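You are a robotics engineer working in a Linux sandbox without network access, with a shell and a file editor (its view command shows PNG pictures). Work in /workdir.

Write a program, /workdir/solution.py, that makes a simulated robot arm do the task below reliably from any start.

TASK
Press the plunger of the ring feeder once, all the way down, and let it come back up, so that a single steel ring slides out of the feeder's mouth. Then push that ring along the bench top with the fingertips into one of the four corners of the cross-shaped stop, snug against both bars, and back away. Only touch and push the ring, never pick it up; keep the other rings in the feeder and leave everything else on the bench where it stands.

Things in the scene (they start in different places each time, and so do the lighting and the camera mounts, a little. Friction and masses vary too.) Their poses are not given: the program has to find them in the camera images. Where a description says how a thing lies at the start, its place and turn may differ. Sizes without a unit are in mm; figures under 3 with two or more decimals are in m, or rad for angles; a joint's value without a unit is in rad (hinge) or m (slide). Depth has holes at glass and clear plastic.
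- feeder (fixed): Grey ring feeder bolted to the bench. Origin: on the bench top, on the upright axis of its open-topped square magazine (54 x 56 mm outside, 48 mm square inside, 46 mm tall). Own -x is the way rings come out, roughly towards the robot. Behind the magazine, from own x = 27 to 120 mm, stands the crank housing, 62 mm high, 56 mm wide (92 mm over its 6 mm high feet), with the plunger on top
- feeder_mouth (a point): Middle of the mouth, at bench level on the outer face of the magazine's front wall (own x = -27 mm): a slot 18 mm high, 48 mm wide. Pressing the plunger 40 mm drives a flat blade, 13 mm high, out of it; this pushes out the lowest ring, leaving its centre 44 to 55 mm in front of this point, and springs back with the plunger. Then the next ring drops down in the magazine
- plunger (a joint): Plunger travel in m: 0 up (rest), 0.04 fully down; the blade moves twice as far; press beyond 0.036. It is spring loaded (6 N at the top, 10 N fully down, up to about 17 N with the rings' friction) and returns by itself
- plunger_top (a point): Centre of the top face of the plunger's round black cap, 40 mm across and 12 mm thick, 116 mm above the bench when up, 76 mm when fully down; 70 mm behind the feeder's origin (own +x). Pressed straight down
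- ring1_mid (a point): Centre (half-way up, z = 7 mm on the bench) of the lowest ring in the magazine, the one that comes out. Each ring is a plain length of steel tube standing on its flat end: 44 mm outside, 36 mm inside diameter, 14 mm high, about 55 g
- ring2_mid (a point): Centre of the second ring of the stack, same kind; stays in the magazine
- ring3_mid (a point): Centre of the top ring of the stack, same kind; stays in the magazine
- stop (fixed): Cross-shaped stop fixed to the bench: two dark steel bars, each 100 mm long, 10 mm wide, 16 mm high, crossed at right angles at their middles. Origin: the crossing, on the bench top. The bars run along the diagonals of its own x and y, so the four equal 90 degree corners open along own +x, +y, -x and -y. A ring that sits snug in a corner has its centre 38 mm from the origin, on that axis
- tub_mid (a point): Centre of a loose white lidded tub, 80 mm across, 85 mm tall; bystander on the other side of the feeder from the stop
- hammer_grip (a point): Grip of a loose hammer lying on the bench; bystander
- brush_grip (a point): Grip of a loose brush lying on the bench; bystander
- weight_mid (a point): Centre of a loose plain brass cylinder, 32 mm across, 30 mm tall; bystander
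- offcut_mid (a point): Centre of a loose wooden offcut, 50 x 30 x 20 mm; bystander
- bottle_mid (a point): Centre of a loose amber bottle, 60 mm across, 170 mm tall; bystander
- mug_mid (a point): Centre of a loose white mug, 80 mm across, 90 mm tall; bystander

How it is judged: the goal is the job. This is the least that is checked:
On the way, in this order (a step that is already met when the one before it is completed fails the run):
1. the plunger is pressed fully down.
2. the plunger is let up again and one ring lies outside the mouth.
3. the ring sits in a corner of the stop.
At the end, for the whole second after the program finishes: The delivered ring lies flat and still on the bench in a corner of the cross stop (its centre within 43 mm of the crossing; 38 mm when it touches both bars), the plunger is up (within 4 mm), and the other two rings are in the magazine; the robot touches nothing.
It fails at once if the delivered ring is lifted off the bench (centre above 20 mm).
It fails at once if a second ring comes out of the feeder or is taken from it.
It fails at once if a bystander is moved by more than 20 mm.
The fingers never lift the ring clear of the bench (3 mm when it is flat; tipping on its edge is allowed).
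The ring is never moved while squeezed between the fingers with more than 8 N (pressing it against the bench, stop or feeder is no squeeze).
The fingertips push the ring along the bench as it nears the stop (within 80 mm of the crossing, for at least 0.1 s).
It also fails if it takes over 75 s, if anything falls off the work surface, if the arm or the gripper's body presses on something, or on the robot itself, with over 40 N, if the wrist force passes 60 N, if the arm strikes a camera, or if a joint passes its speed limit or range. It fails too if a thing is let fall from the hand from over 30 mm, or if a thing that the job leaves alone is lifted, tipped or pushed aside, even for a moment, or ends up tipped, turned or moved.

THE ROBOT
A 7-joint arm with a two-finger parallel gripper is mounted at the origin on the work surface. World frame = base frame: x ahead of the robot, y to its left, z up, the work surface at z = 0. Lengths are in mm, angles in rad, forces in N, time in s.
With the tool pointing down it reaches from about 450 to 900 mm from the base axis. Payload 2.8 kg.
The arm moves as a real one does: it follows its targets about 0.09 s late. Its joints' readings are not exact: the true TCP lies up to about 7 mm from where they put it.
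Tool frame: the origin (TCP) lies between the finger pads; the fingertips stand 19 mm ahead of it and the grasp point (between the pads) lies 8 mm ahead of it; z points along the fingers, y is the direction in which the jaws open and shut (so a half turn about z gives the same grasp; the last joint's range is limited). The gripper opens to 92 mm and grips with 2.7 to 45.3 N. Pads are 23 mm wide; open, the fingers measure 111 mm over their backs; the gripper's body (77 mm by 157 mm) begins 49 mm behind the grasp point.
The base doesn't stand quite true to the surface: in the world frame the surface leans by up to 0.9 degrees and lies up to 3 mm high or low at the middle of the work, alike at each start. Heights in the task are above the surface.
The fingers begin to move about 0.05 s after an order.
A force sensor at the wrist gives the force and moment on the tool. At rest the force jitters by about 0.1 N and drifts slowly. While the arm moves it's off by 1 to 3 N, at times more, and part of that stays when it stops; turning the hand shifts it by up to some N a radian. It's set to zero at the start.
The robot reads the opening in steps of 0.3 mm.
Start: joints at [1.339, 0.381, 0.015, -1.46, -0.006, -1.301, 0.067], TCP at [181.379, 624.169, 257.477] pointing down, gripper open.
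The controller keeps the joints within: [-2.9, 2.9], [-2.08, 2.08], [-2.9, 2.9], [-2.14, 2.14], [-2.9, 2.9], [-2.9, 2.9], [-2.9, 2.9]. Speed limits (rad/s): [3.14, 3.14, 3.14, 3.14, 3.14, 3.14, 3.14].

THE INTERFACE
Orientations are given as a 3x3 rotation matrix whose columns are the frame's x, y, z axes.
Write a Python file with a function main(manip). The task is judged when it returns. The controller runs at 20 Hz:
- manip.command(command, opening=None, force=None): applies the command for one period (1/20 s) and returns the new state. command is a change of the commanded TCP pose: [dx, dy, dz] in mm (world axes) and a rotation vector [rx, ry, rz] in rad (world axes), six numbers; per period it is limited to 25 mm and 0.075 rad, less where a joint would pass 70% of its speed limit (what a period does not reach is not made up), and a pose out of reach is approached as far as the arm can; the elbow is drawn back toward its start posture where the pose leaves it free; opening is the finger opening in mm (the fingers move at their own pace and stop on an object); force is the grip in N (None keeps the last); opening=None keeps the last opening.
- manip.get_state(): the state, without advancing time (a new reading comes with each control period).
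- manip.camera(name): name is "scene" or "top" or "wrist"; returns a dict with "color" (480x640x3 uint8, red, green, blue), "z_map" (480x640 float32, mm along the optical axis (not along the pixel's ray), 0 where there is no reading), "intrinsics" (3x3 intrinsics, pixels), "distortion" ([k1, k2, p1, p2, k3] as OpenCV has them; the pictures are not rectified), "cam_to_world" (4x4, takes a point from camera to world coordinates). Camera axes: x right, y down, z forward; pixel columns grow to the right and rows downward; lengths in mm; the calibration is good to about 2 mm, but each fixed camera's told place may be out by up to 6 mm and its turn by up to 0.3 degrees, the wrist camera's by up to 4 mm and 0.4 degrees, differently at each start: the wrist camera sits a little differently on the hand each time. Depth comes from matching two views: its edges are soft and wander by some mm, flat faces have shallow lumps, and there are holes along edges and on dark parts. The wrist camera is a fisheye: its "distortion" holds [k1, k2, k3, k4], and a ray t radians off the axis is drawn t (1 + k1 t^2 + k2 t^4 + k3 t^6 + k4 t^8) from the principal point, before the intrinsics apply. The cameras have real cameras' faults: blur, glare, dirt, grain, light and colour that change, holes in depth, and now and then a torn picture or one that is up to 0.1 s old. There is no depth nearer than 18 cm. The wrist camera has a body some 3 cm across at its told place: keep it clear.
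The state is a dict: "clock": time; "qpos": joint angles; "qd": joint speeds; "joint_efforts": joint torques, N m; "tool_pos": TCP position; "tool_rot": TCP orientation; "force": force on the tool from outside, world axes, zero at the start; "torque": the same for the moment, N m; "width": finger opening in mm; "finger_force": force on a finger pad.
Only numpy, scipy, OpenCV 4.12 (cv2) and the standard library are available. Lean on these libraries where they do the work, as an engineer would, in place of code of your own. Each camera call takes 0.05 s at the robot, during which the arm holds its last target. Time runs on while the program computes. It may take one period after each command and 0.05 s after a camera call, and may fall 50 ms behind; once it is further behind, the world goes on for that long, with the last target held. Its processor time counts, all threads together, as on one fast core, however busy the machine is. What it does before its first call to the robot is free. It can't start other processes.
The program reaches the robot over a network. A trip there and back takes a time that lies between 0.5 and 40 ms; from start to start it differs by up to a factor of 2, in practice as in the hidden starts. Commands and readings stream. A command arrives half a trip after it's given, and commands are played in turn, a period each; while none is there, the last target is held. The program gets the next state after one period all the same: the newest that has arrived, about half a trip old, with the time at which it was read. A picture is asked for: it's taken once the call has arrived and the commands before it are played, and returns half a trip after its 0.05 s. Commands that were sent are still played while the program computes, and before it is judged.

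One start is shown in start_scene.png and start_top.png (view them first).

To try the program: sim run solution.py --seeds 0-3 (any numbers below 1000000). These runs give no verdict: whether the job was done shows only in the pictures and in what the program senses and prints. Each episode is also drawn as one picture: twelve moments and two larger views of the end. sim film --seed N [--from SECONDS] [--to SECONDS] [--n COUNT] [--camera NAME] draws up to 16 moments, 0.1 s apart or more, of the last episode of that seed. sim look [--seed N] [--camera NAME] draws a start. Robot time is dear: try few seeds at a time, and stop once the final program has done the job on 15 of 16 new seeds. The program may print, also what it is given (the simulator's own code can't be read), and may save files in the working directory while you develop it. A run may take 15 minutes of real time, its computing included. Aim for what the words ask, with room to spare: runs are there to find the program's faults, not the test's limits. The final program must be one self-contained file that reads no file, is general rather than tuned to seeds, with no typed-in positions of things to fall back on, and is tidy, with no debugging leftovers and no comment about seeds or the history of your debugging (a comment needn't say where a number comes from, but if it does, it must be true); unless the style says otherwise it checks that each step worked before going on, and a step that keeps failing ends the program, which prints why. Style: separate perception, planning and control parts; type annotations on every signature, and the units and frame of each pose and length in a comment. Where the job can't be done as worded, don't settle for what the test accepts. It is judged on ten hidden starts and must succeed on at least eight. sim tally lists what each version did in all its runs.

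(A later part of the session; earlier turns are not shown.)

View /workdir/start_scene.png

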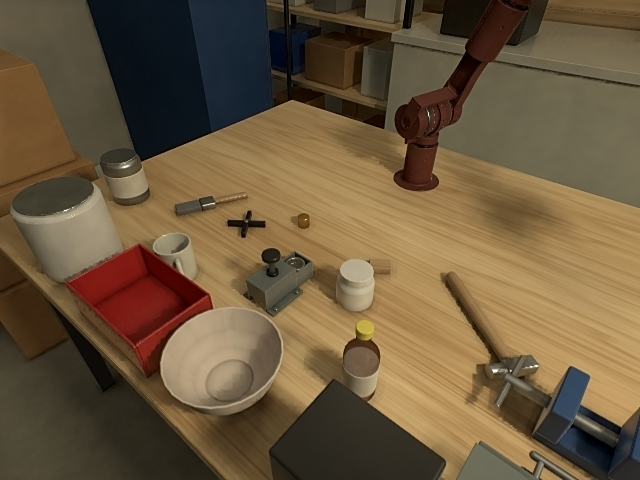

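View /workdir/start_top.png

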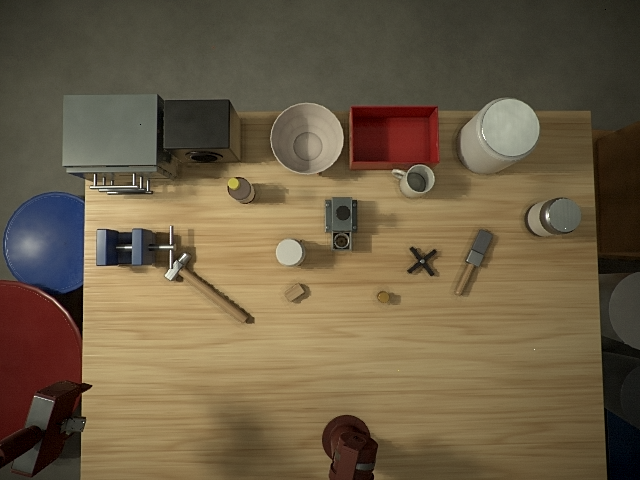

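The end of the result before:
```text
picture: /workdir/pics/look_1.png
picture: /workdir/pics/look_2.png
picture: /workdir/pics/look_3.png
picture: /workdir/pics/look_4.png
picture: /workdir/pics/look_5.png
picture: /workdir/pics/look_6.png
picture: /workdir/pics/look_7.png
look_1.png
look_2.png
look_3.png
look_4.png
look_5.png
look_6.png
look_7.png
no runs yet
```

```bash
cd /workdir; python3 -c "
import cv2,numpy as np
im=[cv2.imread(f'pics/look_{i}.png') for i in range(1,7)]
print(im[0].shape)
cv2.imwrite('m.png',np.vstack([np.hstack(im[:3]),np.hstack(im[3:])]))"
```

View /workdir/m.png

View /workdir/pics/look_7.png

```text
(480, 640, 3)
```

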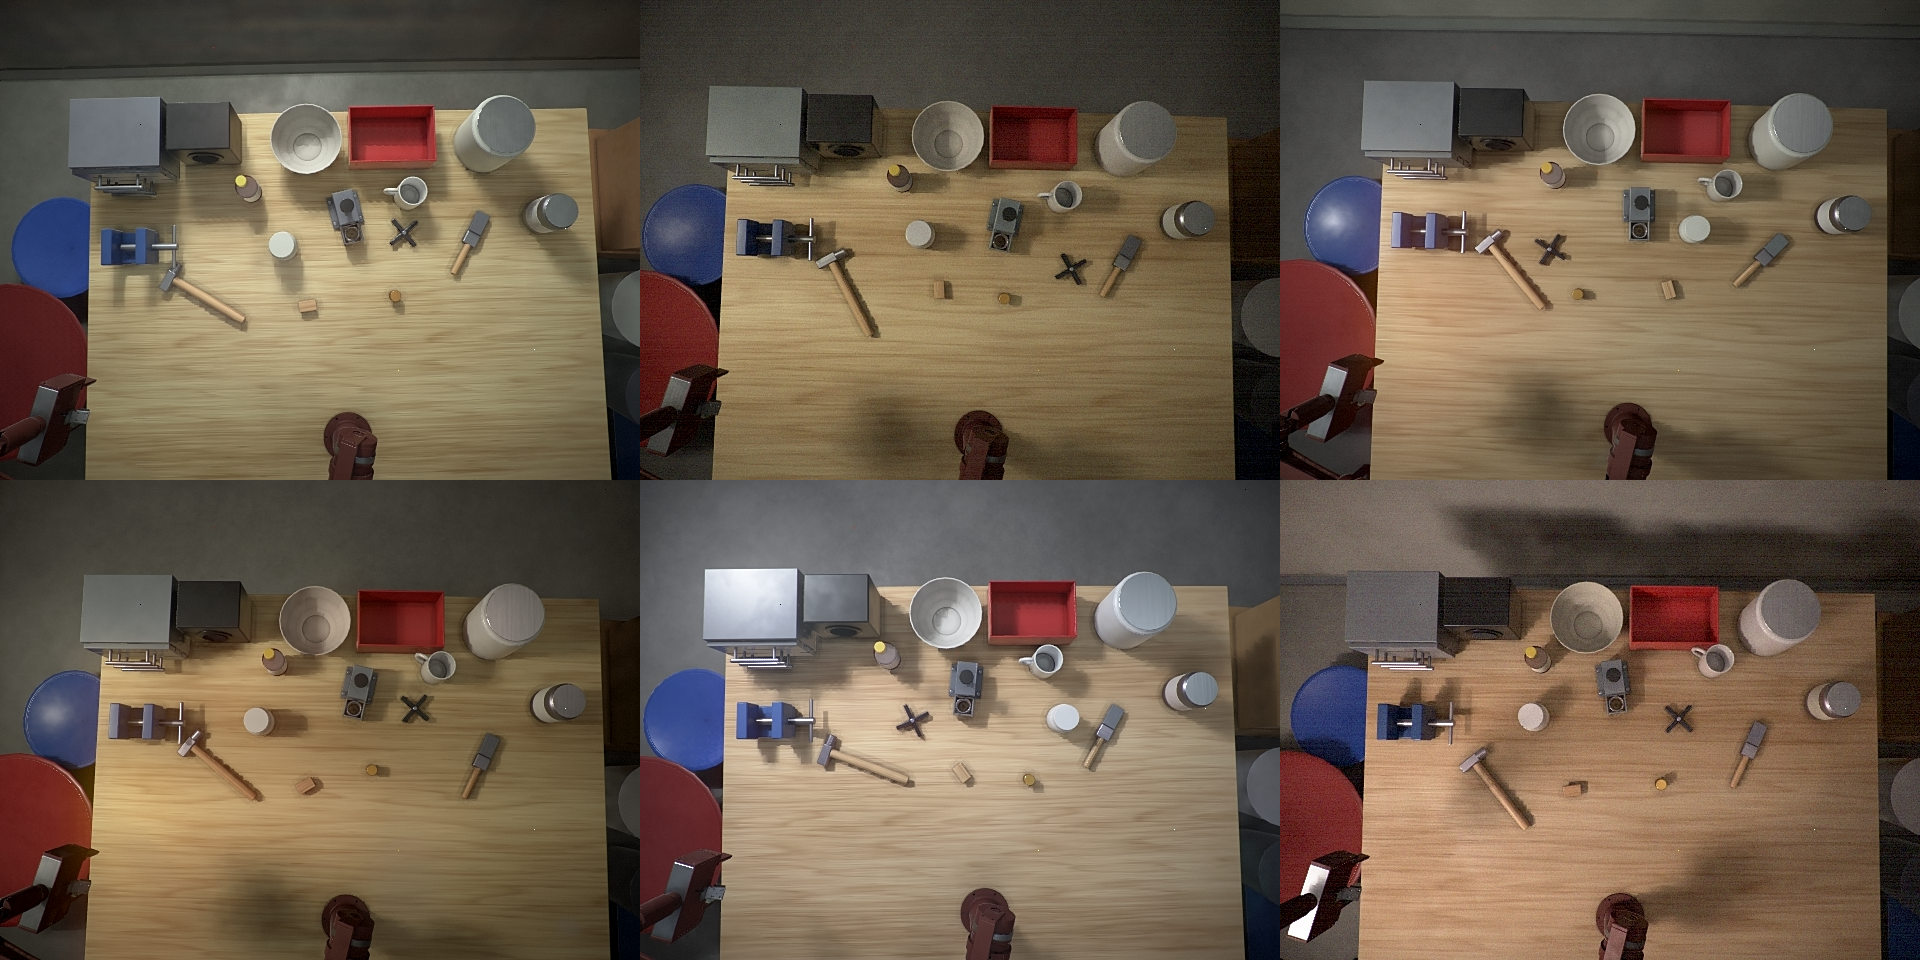

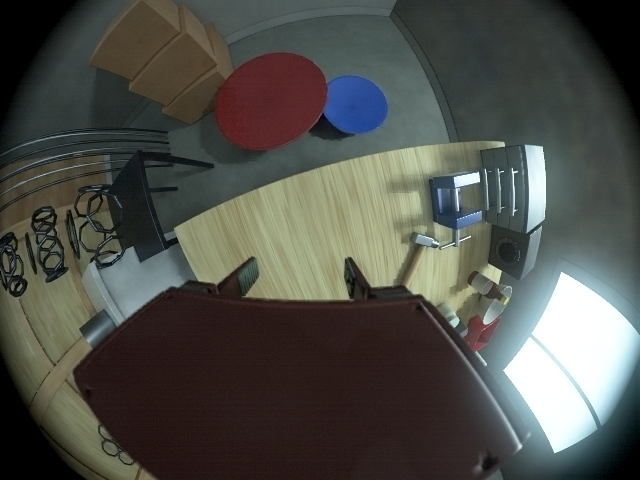

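```bash
cd /workdir; mkdir -p data; cat > cap.py <<'E'
import numpy as np, pickle, time, os
def main(manip):
    s=manip.get_state()
    d={'s':s}
    for n in ['top','scene','wrist']:
        d[n]=[manip.camera(n) for _ in range(3)]
    k=len(os.listdir('/workdir/data'))
    pickle.dump(d,open(f'/workdir/data/c{k}_{os.getpid()}.pkl','wb'))
    np.set_printoptions(precision=3,suppress=True)
    print(s)
    for n in ['top','scene','wrist']:
        c=d[n][0]; print(n,c['intrinsics'],c['distortion'],c['cam_to_world'])
E
sim run cap.py --seeds 1-2; ls data pics
```

```text
seed 1: ran (1.76 s)
  peaks (forces smoothed over 0.04 s; joint_speed as a share of its limit): {'wrist_N': 0.17, 'joint_speed': 0.0}
  printed:
    {'clock': 0.0, 'qpos': array([ 1.341,  0.384,  0.018, -1.46 , -0.006, -1.301,  0.069]), 'qd': array([-0.003, -0.001,  0.001,  0.001,  0.004, -0.003,  0.001]), 'joint_efforts': array([ -0.183, -21.281,  -1.159,  11.983,  -0.811,  -0.284,   0.024]), 'tool_pos': array([178.971, 625.129, 255.508]), 'tool_rot': array([[ 0.277,  0.961, -0.002],
           [ 0.961, -0.277, -0.003],
           [-0.003, -0.001, -1.   ]]), 'force': array([0., 0., 0.]), 'torque': array([ 0.006, -0.013,  0.004]), 'finger_force': 0.0, 'width': 91.45}
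    top [[431.4     0.    329.147]
     [  0.    430.933 240.1  ]
     [  0.      0.      1.   ]] [-0.055  0.064  0.    -0.    -0.021] [[  -0.021   -0.998    0.064  474.487]
     [  -1.       0.021    0.008   37.513]
     [  -0.01    -0.064   -0.998 1254.954]
     [   0.       0.       0.       1.   ]]
    scene [[413.4   0.  314.8]
     [  0.  413.4 247.5]
     [  0.    0.    1. ]] [0.05 0.   0.   0.   0.  ] [[  -0.619    0.513   -0.595 1049.043]
     [   0.785    0.42    -0.455  442.616]
     [   0.016   -0.749   -0.663  646.092]
     [   0.       0.       0.       1.   ]]
    wrist [[152.5    0.   320.5 ]
     [  0.   152.2  237.15]
     [  0.     0.     1.  ]] [ 0.101 -0.018  0.     0.   ] [[  0.961  -0.266  -0.075 216.839]
     [ -0.276  -0.925  -0.26  688.366]
     [  0.      0.271  -0.963 379.963]
     [  0.      0.      0.      1.   ]]
seed 2: ran (1.77 s)
  peaks (forces smoothed over 0.04 s; joint_speed as a share of its limit): {'wrist_N': 0.17, 'joint_speed': 0.0}
  printed:
    {'clock': 0.0, 'qpos': array([ 1.341,  0.384,  0.018, -1.46 , -0.006, -1.301,  0.069]), 'qd': array([-0.002, -0.   ,  0.001, -0.   ,  0.004, -0.003,  0.001]), 'joint_efforts': array([ -0.187, -21.305,  -1.198,  11.951,  -0.827,  -0.292,  -0.004]), 'tool_pos': array([178.969, 625.13 , 255.508]), 'tool_rot': array([[ 0.277,  0.961, -0.002],
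           [ 0.961, -0.277, -0.003],
           [-0.003, -0.001, -1.   ]]), 'force': array([0., 0., 0.]), 'torque': array([ 0.001,  0.008, -0.004]), 'finger_force': 0.0, 'width': 91.45}
    top [[431.4     0.    329.147]
     [  0.    430.933 240.1  ]
     [  0.      0.      1.   ]] [-0.055  0.064  0.    -0.    -0.021] [[   0.012   -0.998    0.06   485.794]
     [  -1.      -0.013   -0.016   53.926]
     [   0.017   -0.06    -0.998 1261.915]
     [   0.       0.       0.       1.   ]]
    scene [[413.4   0.  314.8]
     [  0.  413.4 247.5]
     [  0.    0.    1. ]] [0.05 0.   0.   0.   0.  ] [[  -0.646    0.507   -0.571 1064.675]
     [   0.763    0.421   -0.49   473.637]
     [  -0.008   -0.752   -0.659  667.943]
     [   0.       0.       0.       1.   ]]
    wrist [[152.5    0.   320.5 ]
     [  0.   152.2  237.15]
     [  0.     0.     1.  ]] [ 0.101 -0.018  0.     0.   ] [[  0.961  -0.266  -0.075 216.834]
     [ -0.276  -0.925  -0.26  688.369]
     [  0.      0.271  -0.963 379.962]
     [  0.      0.      0.      1.   ]]
2 run
data:
c0_1301.pkl
c1_1300.pkl

pics:
look_1.png
look_2.png
look_3.png
look_4.png
look_5.png
look_6.png
look_7.png
```

```bash
cd /workdir; cat > u.py <<'E'
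import numpy as np, cv2, pickle, glob
def rays(c,fish):
    u,v=np.meshgrid(np.arange(640.),np.arange(480.))
    p=np.stack([u,v],-1).reshape(-1,1,2)
    K=np.array(c['intrinsics'],float);D=np.array(c['distortion'],float)
    q=cv2.fisheye.undistortPoints(p,K,D[:4]) if fish else cv2.undistortPoints(p,K,D)
    return np.concatenate([q.reshape(480,640,2),np.ones((480,640,1))],-1)
def cloud(c,fish=False):
    T=np.array(c['cam_to_world']);P=rays(c,fish)*c['z_map'][...,None]
    return P@T[:3,:3].T+T[:3,3], c['z_map']>0
def hv(P,ok,lo=-10,hi=130):
    im=cv2.applyColorMap(np.clip((P[...,2]-lo)/(hi-lo)*255,0,255).astype(np.uint8),cv2.COLORMAP_TURBO); im[~ok]=0; return im
E
python3 -c "
from u import *
rows=[]
for f in sorted(glob.glob('data/c*')):
    d=pickle.load(open(f,'rb'));r=[]
    for n,sl in (('top',np.s_[150:330,220:500]),('scene',np.s_[170:350,160:440])):
        c=d[n][0];P,ok=cloud(c)
        r+= [cv2.resize(x[sl],None,fx=3,fy=3,interpolation=cv2.INTER_NEAREST) for x in (c['color'][...,::-1],hv(P,ok))]
    rows.append(np.vstack([np.hstack(r[:2]),np.hstack(r[2:])]))
cv2.imwrite('m.png',np.vstack(rows))"
```

View /workdir/m.png

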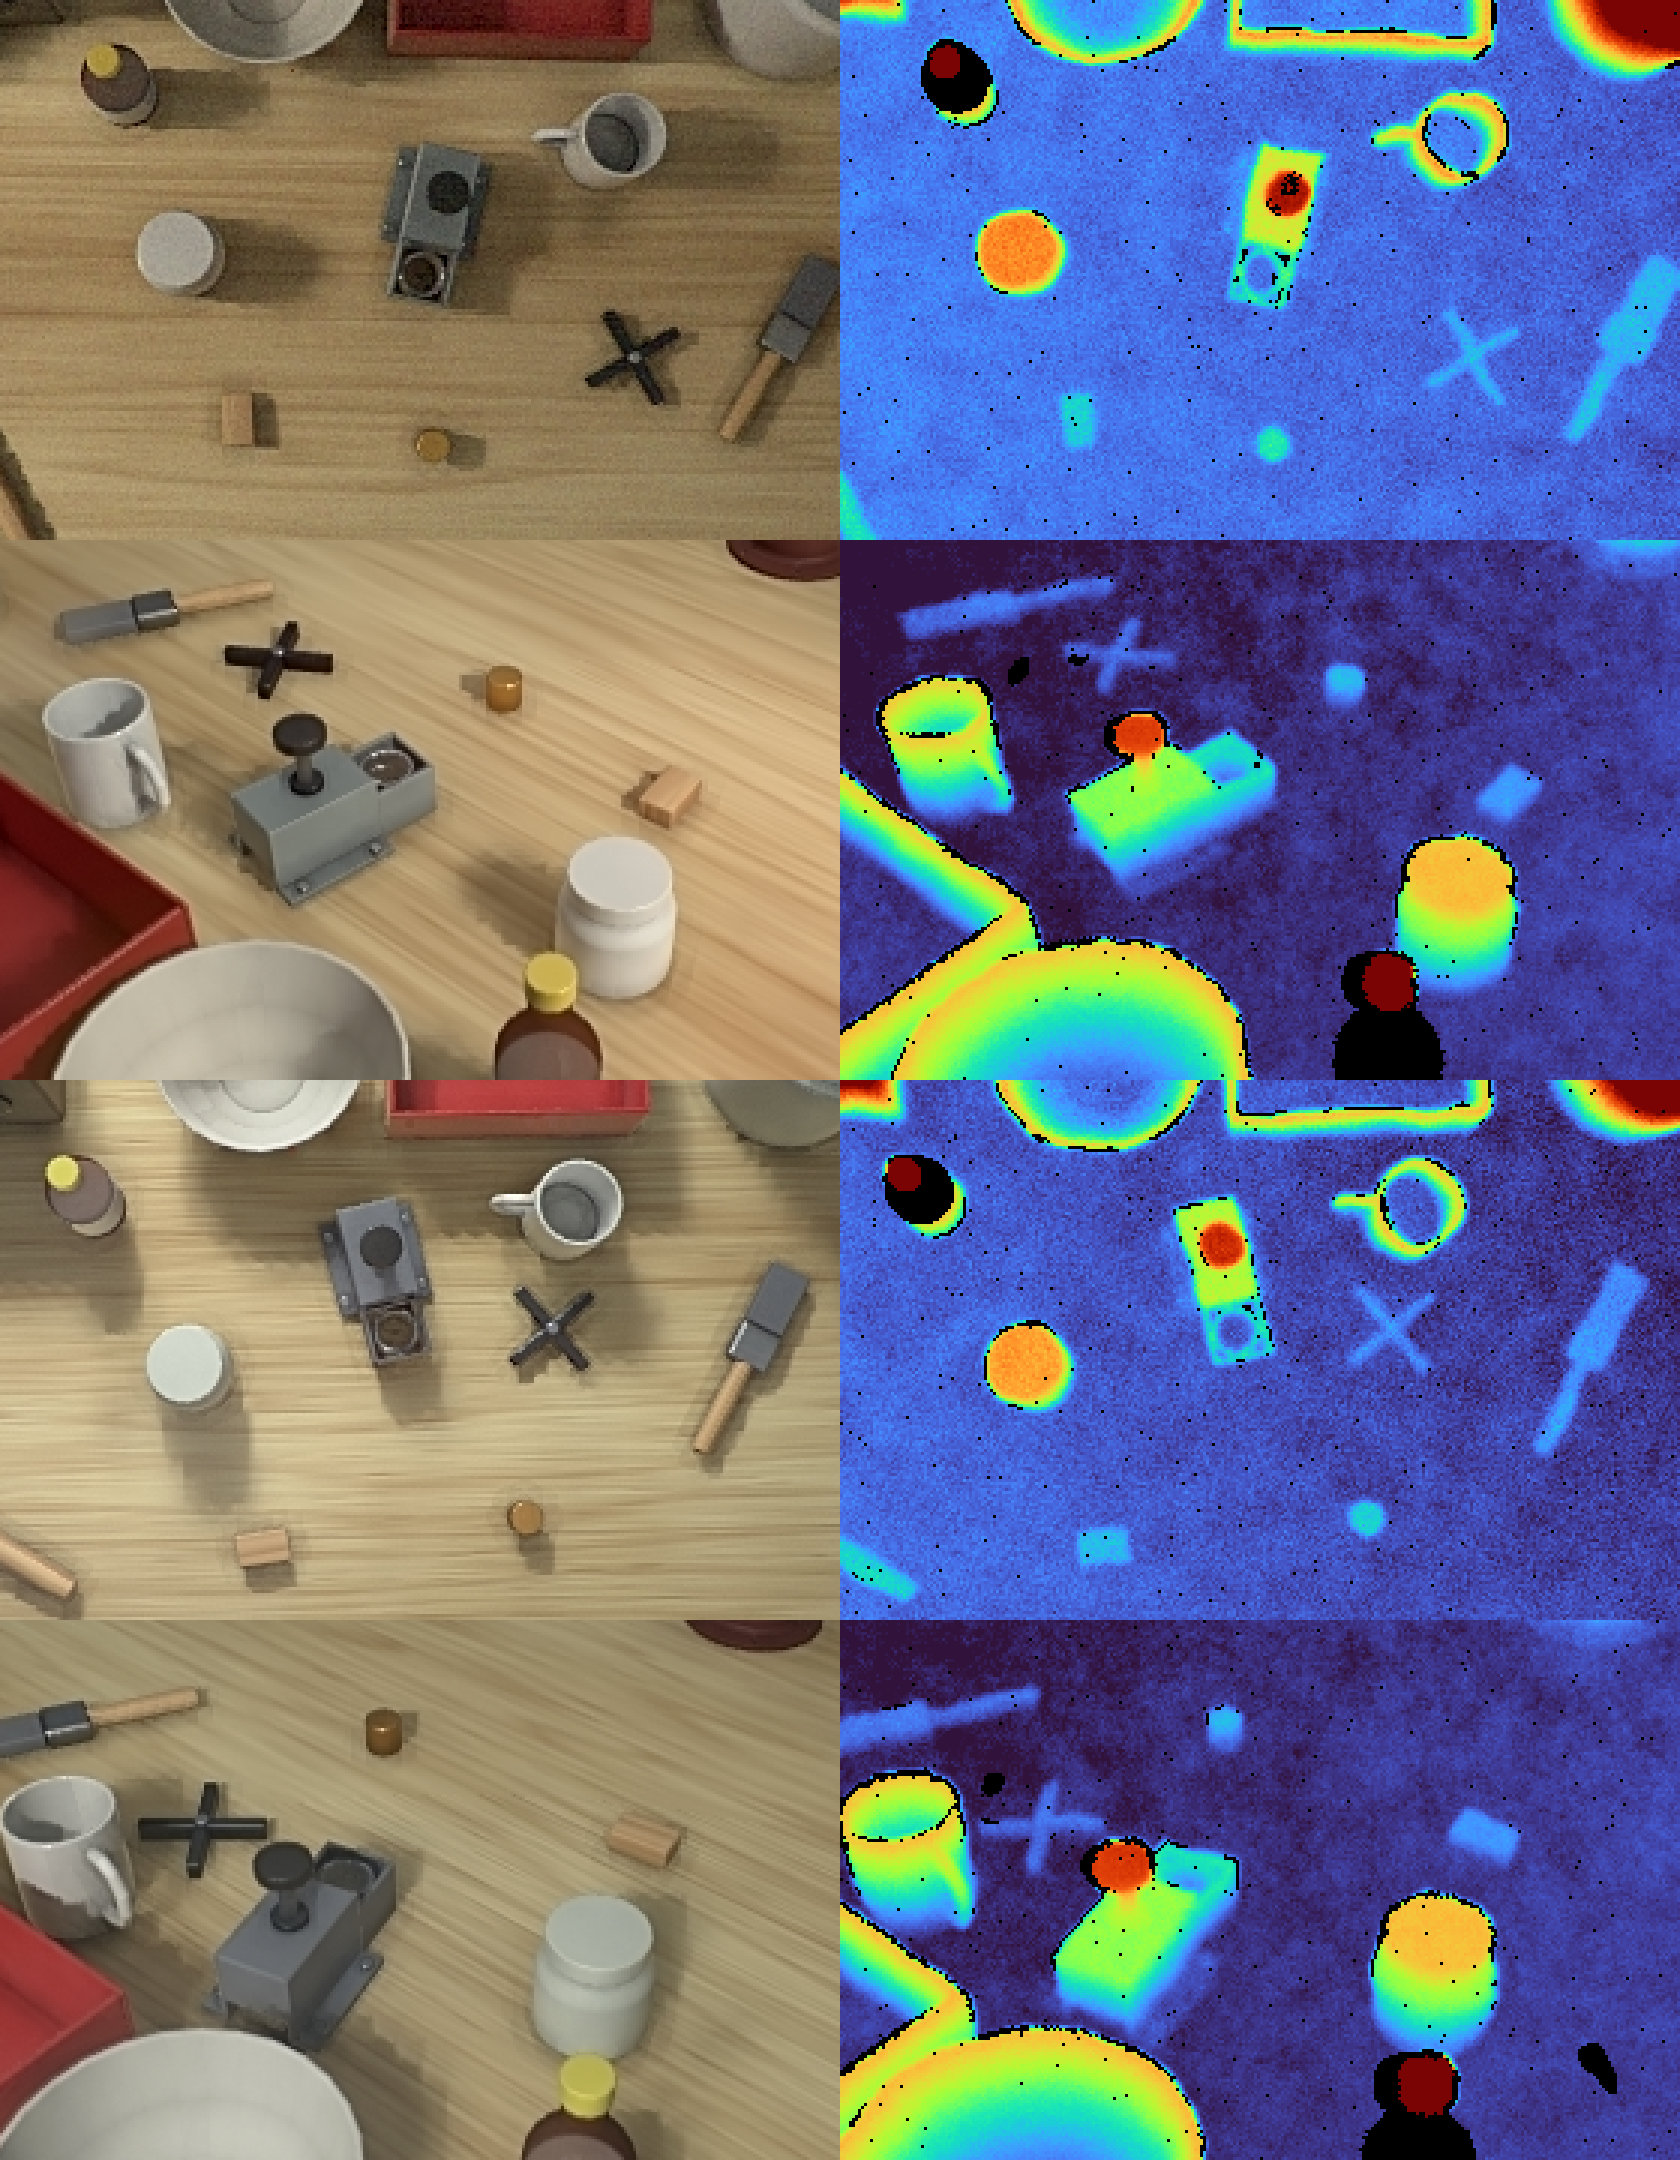

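```bash
cd /workdir; cat > base.py <<'E'
from __future__ import annotations
from dataclasses import dataclass
from typing import Any, Callable
import cv2
import numpy as np
from scipy import ndimage, optimize
from scipy.spatial.transform import Rotation
Array=np.ndarray
class StepFailed(Exception): pass
def unit(a): return np.array([np.cos(a),np.sin(a)])
def rot2(a): return np.array([[np.cos(a),-np.sin(a)],[np.sin(a),np.cos(a)]])
def down(yaw): 
    c,s=np.cos(yaw),np.sin(yaw); return np.array([[c,s,0],[s,-c,0],[0,0,-1.]])
from u import cloud
def fit_plane(P):
    A=np.c_[P[:,:2],np.ones(len(P))]; k=np.array([0,0,np.median(P[:,2])])
    for tol in (15,8,5,4):
        m=abs(A@k-P[:,2])<tol; k=np.linalg.lstsq(A[m],P[m,2],rcond=None)[0]
    return k
X0,Y0,CELL,NX,NY=300,-540,3.,210,360
def survey(frames):
    z=np.stack([f['z_map'] for f in frames]); z=np.ma.median(np.ma.masked_equal(z,0),0).filled(0)
    c=dict(frames[0],z_map=z); P,ok=cloud(c); P=P[ok]
    ij=np.round((P[:,:2]-[X0,Y0])/CELL).astype(int); m=(ij>=0).all(1)&(ij<[NX,NY]).all(1); P=P[m];ij=ij[m]
    k=fit_plane(P[::5]); h=P[:,2]-P[:,:2]@k[:2]-k[2]
    H=np.full((NX,NY),-np.inf); np.maximum.at(H,tuple(ij.T),h)
    H=H[tuple(ndimage.distance_transform_edt(np.isinf(H),return_distances=False,return_indices=True))]
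    return H.astype(np.float32),k
def feeder_h(x,y):
    h=np.zeros_like(x)
    h[(abs(x)<27)&(abs(y)<28)]=38; h[np.hypot(x,y)<16]=10
    h[(x>=27)&(x<120)&(abs(y)<28)]=62; h[np.hypot(x-70,y)<20]=116
    return h,(x>-42)&(x<135)&(abs(y)<45)
def stop_h(x,y):
    a,b=abs(x+y)/2**.5,abs(x-y)/2**.5
    return 14.*((np.minimum(a,b)<5)&(np.maximum(a,b)<50)),np.hypot(x,y)<60
def match(H,model,yaws,R):
    n=int(R/CELL); g=np.arange(-n,n+1)*CELL; X,Y=np.meshgrid(g,g,indexing='ij'); best=(1e9,)
    Hp=cv2.copyMakeBorder(H,n,n,n,n,cv2.BORDER_CONSTANT,value=0)
    for a in yaws:
        t,m=model(X*np.cos(a)+Y*np.sin(a),-X*np.sin(a)+Y*np.cos(a))
        t=cv2.GaussianBlur(t.astype(np.float32),(0,0),.8)
        s=cv2.matchTemplate(Hp,t,cv2.TM_SQDIFF,mask=m.astype(np.float32))/(t[m]**2).sum()
        i=np.unravel_index(s.argmin(),s.shape)
        if s[i]<best[0]: best=(s[i],X0+i[0]*CELL,Y0+i[1]*CELL,a)
    return np.array(best)
if __name__=='__main__':
    import pickle,glob,time
    for f in sorted(glob.glob('data/c*')):
        d=pickle.load(open(f,'rb')); t=time.process_time()
        H,k=survey(d['top']); print(k,match(H,feeder_h,np.radians(np.arange(-60,61,4)),144),match(H,stop_h,np.radians(np.arange(-45,45,4)),63),time.process_time()-t)
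E
python3 base.py
cat > rec.py <<'E'
import pickle,os,time
class Rec:
    def __init__(s,m): s.m=m; s.states=[]; s.frames=[]
    def command(s,c,opening=None,force=None):
        r=s.m.command(c,opening=opening,force=force); s.states.append((list(c),r)); return r
    def get_state(s): return s.m.get_state()
    def camera(s,n):
        r=s.m.camera(n); s.frames.append((n,s.m.get_state(),r)); return r
    def save(s,tag):
        p=f'/workdir/data/{tag}_{int(time.time())%100000}_{os.getpid()}.pkl'; pickle.dump((s.states,s.frames),open(p,'wb')); print('saved',p)
E
cat > e1.py <<'E'
import sys; sys.path.insert(0,'/workdir')
from base import *
from rec import Rec
np.set_printoptions(precision=2,suppress=True)
def main(m):
    m=Rec(m)
    try: run(m)
    finally: m.save('e1')
def run(m):
    H,k=survey([m.camera('top') for _ in range(3)])
    F=match(H,feeder_h,np.radians(np.arange(-60,61,4)),144);S=match(H,stop_h,np.radians(np.arange(-45,45,4)),63)
    print(F,S,k)
    def hold(n,**kw):
        for _ in range(n): s=m.command([0]*6,**kw)
        return s
    def move(p,yaw,v=250,**kw):
        s=m.get_state(); d=np.r_[np.array(p)-s['tool_pos'],Rotation.from_matrix(down(yaw)@s['tool_rot'].T).as_rotvec()]
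        n=int(max(6,1.5*20*max(np.linalg.norm(d[:3])/v,np.linalg.norm(d[3:])/1.0)))
        u=np.linspace(0,1,n+1);u=u*u*(3-2*u)
        for a in np.diff(u): m.command(d*a,**kw)
        s=hold(8); print('move',s['clock'],s['tool_pos']-p,s['qpos'],s['force'])
    def look():
        for _ in range(2): m.camera('wrist')
    o=F[1:3];e=unit(F[3]); cap=o+70*e
    move([*(o-20*e),230],F[3],opening=0); look()
    move([*(o-20*e),170],F[3]); look()
    move([*cap,170],F[3]); look()
    move([*cap,150],F[3]); look()
    f0=m.get_state()['force']
    for i in range(150):
        s=m.get_state()
        if s['force'][2]-f0[2]>24: break
        s=m.command([0,0,-1 if s['tool_pos'][2]>103 else -.4,0,0,0]); print(s['clock'],s['tool_pos'],s['force']-f0)
    for i in range(4):
        s=hold(1);print(s['clock'],s['tool_pos'],s['force']-f0)
    look()
    move([*cap,170],F[3],v=60)
    r=o-77*e; d=S[1:3]-r; yaw=np.arctan2(d[1],d[0]); d=unit(yaw)
    move([*(r-45*d),170],yaw,opening=24); look(); m.camera('top'); m.camera('scene')
    move([*(r-45*d),110],yaw); look()
    move([*(r-50*d),50],yaw); look(); m.camera('scene')
    f0=m.get_state()['force']
    for i in range(150):
        s=m.get_state()
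        if s['force'][2]-f0[2]>4: break
        s=m.command([0,0,-.5,0,0,0])
        if s['tool_pos'][2]<28: print(s['clock'],s['tool_pos'],s['force']-f0)
    for i in range(4):
        s=hold(1);print(s['clock'],s['tool_pos'],s['force']-f0)
    z=s['tool_pos'][2]+6
    move([*(r-50*d),z],yaw); look()
    move([*(r-10*d),z],yaw,v=40); look()
    move([*(r+30*d),z],yaw,v=40); look(); m.camera('scene')
E
sim run e1.py --seeds 2
```

```text
[-7.76725884e-04  9.39979843e-03  9.48783220e+00] [ 5.23614697e-02  5.61000000e+02 -5.40000000e+01 -2.09439510e-01] [ 3.83427650e-01  4.83000000e+02 -2.61000000e+02 -2.96705973e-01] 0.7713318739999999
[-5.05308679e-03  1.28173398e-02  5.15518104e+00] [ 5.21122776e-02  5.76000000e+02 -1.50000000e+01  2.09439510e-01] [ 2.74112761e-01  5.73000000e+02 -1.65000000e+02 -8.72664626e-02] 0.7199741099999999
seed 2: ran (27.52 s, 0.27 s of it while the program computed)
  peaks (forces smoothed over 0.04 s; joint_speed as a share of its limit): {'wrist_N': 31.66, 'joint_speed': 0.35}
  printed:
    [  0.05 561.   -54.    -0.21] [   0.38  483.   -261.     -0.3 ] [-0.    0.01  9.49]
    move 5.375 [3.61 0.92 2.28] [ 0.28  0.27 -0.35 -1.7   0.1  -1.19  0.12] [-0.96  0.14 -0.05]
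    move 6.225 [-0.42 -1.11 -1.05] [ 0.22  0.3  -0.28 -1.79  0.09 -1.06  0.12] [-0.52 -0.17  0.1 ]
    move 7.2333 [ 0.17  2.06 -0.34] [ 0.09  0.45 -0.18 -1.58  0.09 -1.12  0.1 ] [-0.86 -0.22  0.1 ]
    move 8.0333 [-0.46 -1.45  0.29] [ 0.06  0.46 -0.14 -1.6   0.07 -1.09  0.11] [-0.6  -0.26  0.33]
    8.1917 [628.92 -69.99 149.68] [ 0.33 -0.06 -0.15]
    8.2417 [628.98 -69.96 149.28] [-0.09  0.04 -0.18]
    8.2917 [628.96 -69.92 148.67] [-0.11  0.12 -0.24]
    8.3417 [628.95 -69.91 148.  ] [-0.06 -0.08 -0.19]
    8.3917 [628.96 -69.9  147.31] [ 0.33 -0.14 -0.39]
    8.4417 [628.98 -69.9  146.62] [ 0.55 -0.53 -0.33]
    8.4917 [629.01 -69.91 145.95] [ 0.51 -0.51 -0.4 ]
    8.5417 [629.04 -69.91 145.28] [ 0.27 -0.12 -0.34]
    8.5917 [629.08 -69.91 144.62] [ 0.23 -0.35 -0.78]
    8.6417 [629.12 -69.92 143.97] [ 0.27 -0.74 -0.24]
    8.6917 [629.18 -69.94 143.15] [-0.   -0.46 -0.33]
    8.7417 [629.16 -69.93 142.05] [ 0.44 -0.15 -0.68]
    8.7917 [629.12 -69.92 140.85] [ 0.28 -0.42  0.07]
    8.8417 [629.09 -69.92 139.62] [-0.06 -0.33  0.22]
    8.8917 [629.08 -69.92 139.38] [0.09 0.3  4.33]
    8.9417 [629.09 -69.92 139.03] [0.1  0.24 5.33]
    8.9917 [629.1  -69.91 138.11] [-0.47  0.25  5.62]
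    9.0417 [629.11 -69.91 137.2 ] [-0.45  0.06  6.22]
    9.0917 [629.12 -69.9  136.36] [-0.85  0.1   6.72]
    9.1417 [629.12 -69.9  135.45] [-0.6  -0.08  6.58]
    9.1917 [629.13 -69.89 134.49] [-0.65  0.26  6.62]
    9.2417 [629.13 -69.88 133.53] [-0.77  0.42  6.55]
    9.2917 [629.13 -69.88 132.57] [-0.79  0.19  6.89]
    9.3417 [629.14 -69.87 131.59] [-0.83  0.58  7.37]
    9.3917 [629.14 -69.86 130.6 ] [-0.87  0.3   7.27]
    9.4417 [629.14 -69.85 129.61] [-0.74  0.29  7.31]
    9.4917 [629.15 -69.85 128.63] [-1.09  0.22  7.17]
    9.5417 [629.15 -69.84 127.64] [-1.15  0.04  6.99]
    9.5917 [629.15 -69.84 126.66] [-1.31  0.21  7.37]
    9.6417 [629.16 -69.83 125.68] [-0.8   0.16  7.84]
    9.6917 [629.16 -69.82 124.71] [-0.99  0.38  7.52]
    9.7417 [629.17 -69.81 123.73] [-0.86  0.4   7.47]
    9.7917 [629.17 -69.8  122.76] [-1.38  0.4   7.86]
    9.8417 [629.17 -69.8  121.78] [-1.38  0.41  7.8 ]
    9.8917 [629.18 -69.79 120.8 ] [-1.39  0.53  7.49]
    9.9417 [629.18 -69.78 119.83] [-1.54  0.12  7.76]
    9.9917 [629.19 -69.77 118.85] [-1.52  0.65  8.28]
    10.0417 [629.19 -69.77 117.87] [-1.64  0.91  8.51]
    10.0917 [629.19 -69.76 116.9 ] [-1.23  0.39  8.33]
    10.1417 [629.2  -69.75 115.92] [-1.46  0.65  8.06]
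    10.1917 [629.2  -69.74 114.94] [-1.77  0.33  8.33]
    10.2417 [629.2  -69.74 113.95] [-1.67  0.22  8.37]
    10.2917 [629.2  -69.73 112.94] [-1.49  0.37  8.04]
    10.3417 [629.21 -69.72 111.95] [-1.69  0.67  8.69]
    10.3917 [629.21 -69.71 110.97] [-1.86  0.82  8.75]
    10.4417 [629.22 -69.7  109.99] [-1.51  0.61  8.72]
    10.4917 [629.22 -69.7  109.02] [-2.13  0.48  8.54]
    10.5417 [629.22 -69.69 108.04] [-1.89  0.72  8.75]
    10.5917 [629.23 -69.68 107.07] [-1.89  0.62  9.1 ]
    10.6417 [629.23 -69.68 106.09] [-1.66  0.84  8.9 ]
    10.6917 [629.24 -69.67 105.12] [-1.4   1.23  9.48]
    10.7417 [629.24 -69.66 104.14] [-1.85  1.01  9.14]
    10.7917 [629.24 -69.65 103.16] [-2.1   0.66  9.43]
    10.8417 [629.25 -69.65 102.19] [-2.27  0.39  9.42]
    10.8917 [629.25 -69.64 101.24] [-2.05  0.61  9.73]
    10.9417 [629.25 -69.64 100.54] [-2.04  0.58  9.4 ]
    10.9917 [629.25 -69.63 100.06] [-1.67  0.53  9.54]
    11.0417 [629.26 -69.63  99.64] [-2.05  0.8   9.75]
    11.0917 [629.26 -69.63  99.25] [-2.21  0.86 10.45]
    11.1417 [629.28 -69.63  99.23] [-3.01  1.06 12.74]
    11.1917 [629.29 -69.64  99.21] [-3.74  1.18 14.15]
    11.2417 [629.3  -69.64  99.19] [-4.57  1.4  15.88]
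    11.2917 [629.31 -69.64  99.17] [-5.26  1.7  17.53]
    11.3417 [629.32 -69.65  99.15] [-6.04  1.83 18.86]
    11.3917 [629.33 -69.65  99.12] [-6.85  1.9  20.61]
    11.4417 [629.35 -69.65  99.1 ] [-7.45  1.9  22.1 ]
    11.4917 [629.35 -69.66  99.08] [-8.29  2.32 23.66]
    11.5417 [629.37 -69.66  99.06] [-8.79  2.44 25.42]
    11.5917 [629.38 -69.66  99.05] [-9.37  2.63 26.59]
    11.6417 [629.39 -69.66  99.03] [-9.91  3.03 27.48]
    11.6917 [629.4  -69.66  99.02] [-10.4    2.6   28.51]
    11.7417 [629.41 -69.66  99.01] [-10.98   2.9   29.32]
    move 13.9917 [-0.4  -0.26 -7.64] [-0.03  0.42 -0.02 -1.61  0.01 -1.11  0.16] [-0.29 -0.04 -0.28]
    move 16.4417 [-0.18 -0.15  0.26] [ 0.28  0.17 -0.2  -1.94  0.04 -1.04  1.65] [-0.65  0.22 -0.26]
    move 17.4 [ 0.22 -0.22  0.6 ] [ 0.26  0.25 -0.19 -1.99  0.06 -0.9   1.63] [-1.13  0.33 -0.13]
    move 18.2583 [ 0.22 -0.03 -0.35] [ 0.26  0.34 -0.17 -2.03  0.08 -0.77  1.62] [-0.64  0.41  0.46]
    20.6583 [486.17  12.01  27.93] [-0.13 -0.2  -0.47]
    20.7083 [486.17  12.01  27.43] [ 0.04 -0.15 -0.6 ]
    20.7583 [486.17  12.02  26.93] [-0.35 -0.16 -0.31]
    20.8083 [486.17  12.02  26.43] [-0.53 -0.34 -0.55]
    20.8583 [486.17  12.02  25.93] [-0.46 -0.65 -0.68]
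    20.9083 [486.17  12.02  25.43] [-0.49 -0.41 -0.29]
    20.9583 [486.17  12.02  24.93] [-0.07 -0.54 -0.35]
    21.0083 [486.17  12.01  24.43] [-0.05 -0.04 -0.25]
    21.0583 [486.17  12.02  23.93] [-0.18  0.22 -0.45]
    21.1083 [486.17  12.    23.69] [-0.45  0.21  3.17]
    21.1583 [486.18  11.94  23.64] [-0.78  0.06  6.43]
    21.2083 [486.17  11.95  23.6 ] [-1.39  0.14  9.33]
    21.2583 [486.18  11.95  23.6 ] [-1.64  0.1   9.35]
    21.3083 [486.18  11.95  23.59] [-1.85  0.02  9.43]
    21.3583 [486.18  11.95  23.59] [-2.02  0.01  9.7 ]
    move 22.0583 [-1.06 -0.03 -2.33] [ 0.25  0.38 -0.17 -2.05  0.09 -0.72  1.61] [-0.56 -0.16 -0.31]
    move 24.0667 [0.8  0.07 0.83] [ 0.18  0.38 -0.18 -2.04  0.1  -0.73  1.52] [-1.15  0.33 -0.1 ]
    move 26.0667 [-0.12 -0.03 -0.32] [ 0.11  0.39 -0.19 -2.03  0.11 -0.73  1.44] [-0.78  0.52  0.27]
    saved /workdir/data/e1_15861_2268.pkl
seed 2 drawn, picture: /workdir/pics/film_3_2.png
1 run
```

View /workdir/pics/film_3_2.png

```bash
cd /workdir; python3 -c "
from u import *
st,fr=pickle.load(open(glob.glob('data/e1*')[0],'rb'))
w=[f for f in fr if f[0]=='wrist'][::2]
print(len(w))
ims=[f[2]['color'][100:380,170:470,::-1] for f in w]+[np.zeros((280,300,3),np.uint8)]*2
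cv2.imwrite('m.png',cv2.resize(np.vstack([np.hstack(ims[i:i+4]) for i in (0,4,8)]),None,fx=1.6,fy=1.6,interpolation=cv2.INTER_CUBIC))
ims=[hv(*cloud(w[i][2],True),hi=80)[60:380,120:520] for i in (0,1,5,6)]
cv2.imwrite('m2.png',cv2.resize(np.vstack([np.hstack(ims[i:i+2]) for i in (0,2)]),None,fx=2,fy=2,interpolation=0))
"
```

View /workdir/m.png

View /workdir/m2.png

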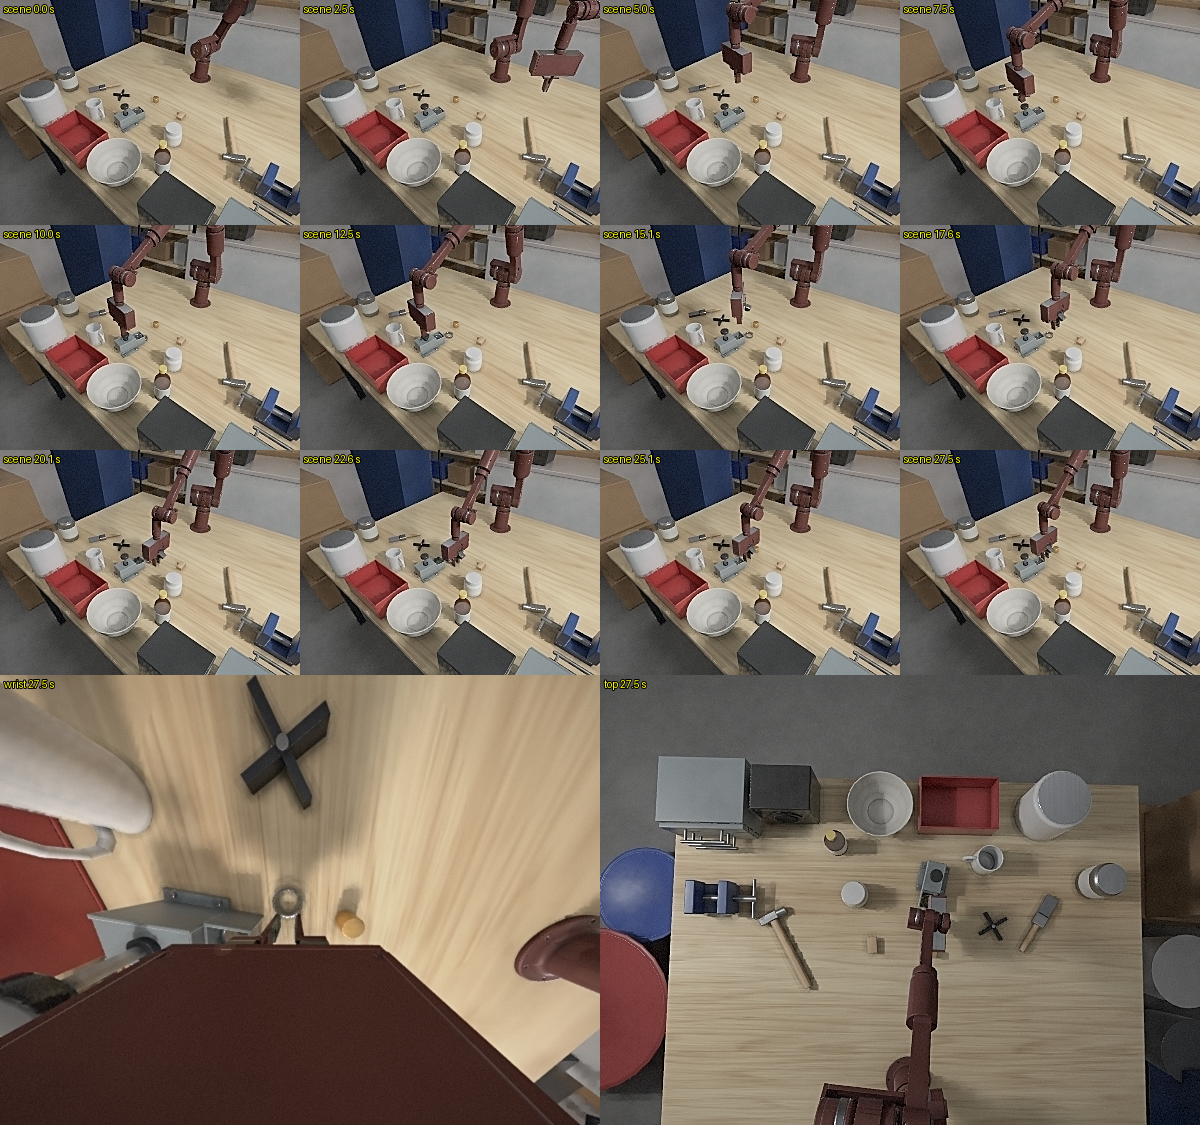

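```text
11
```

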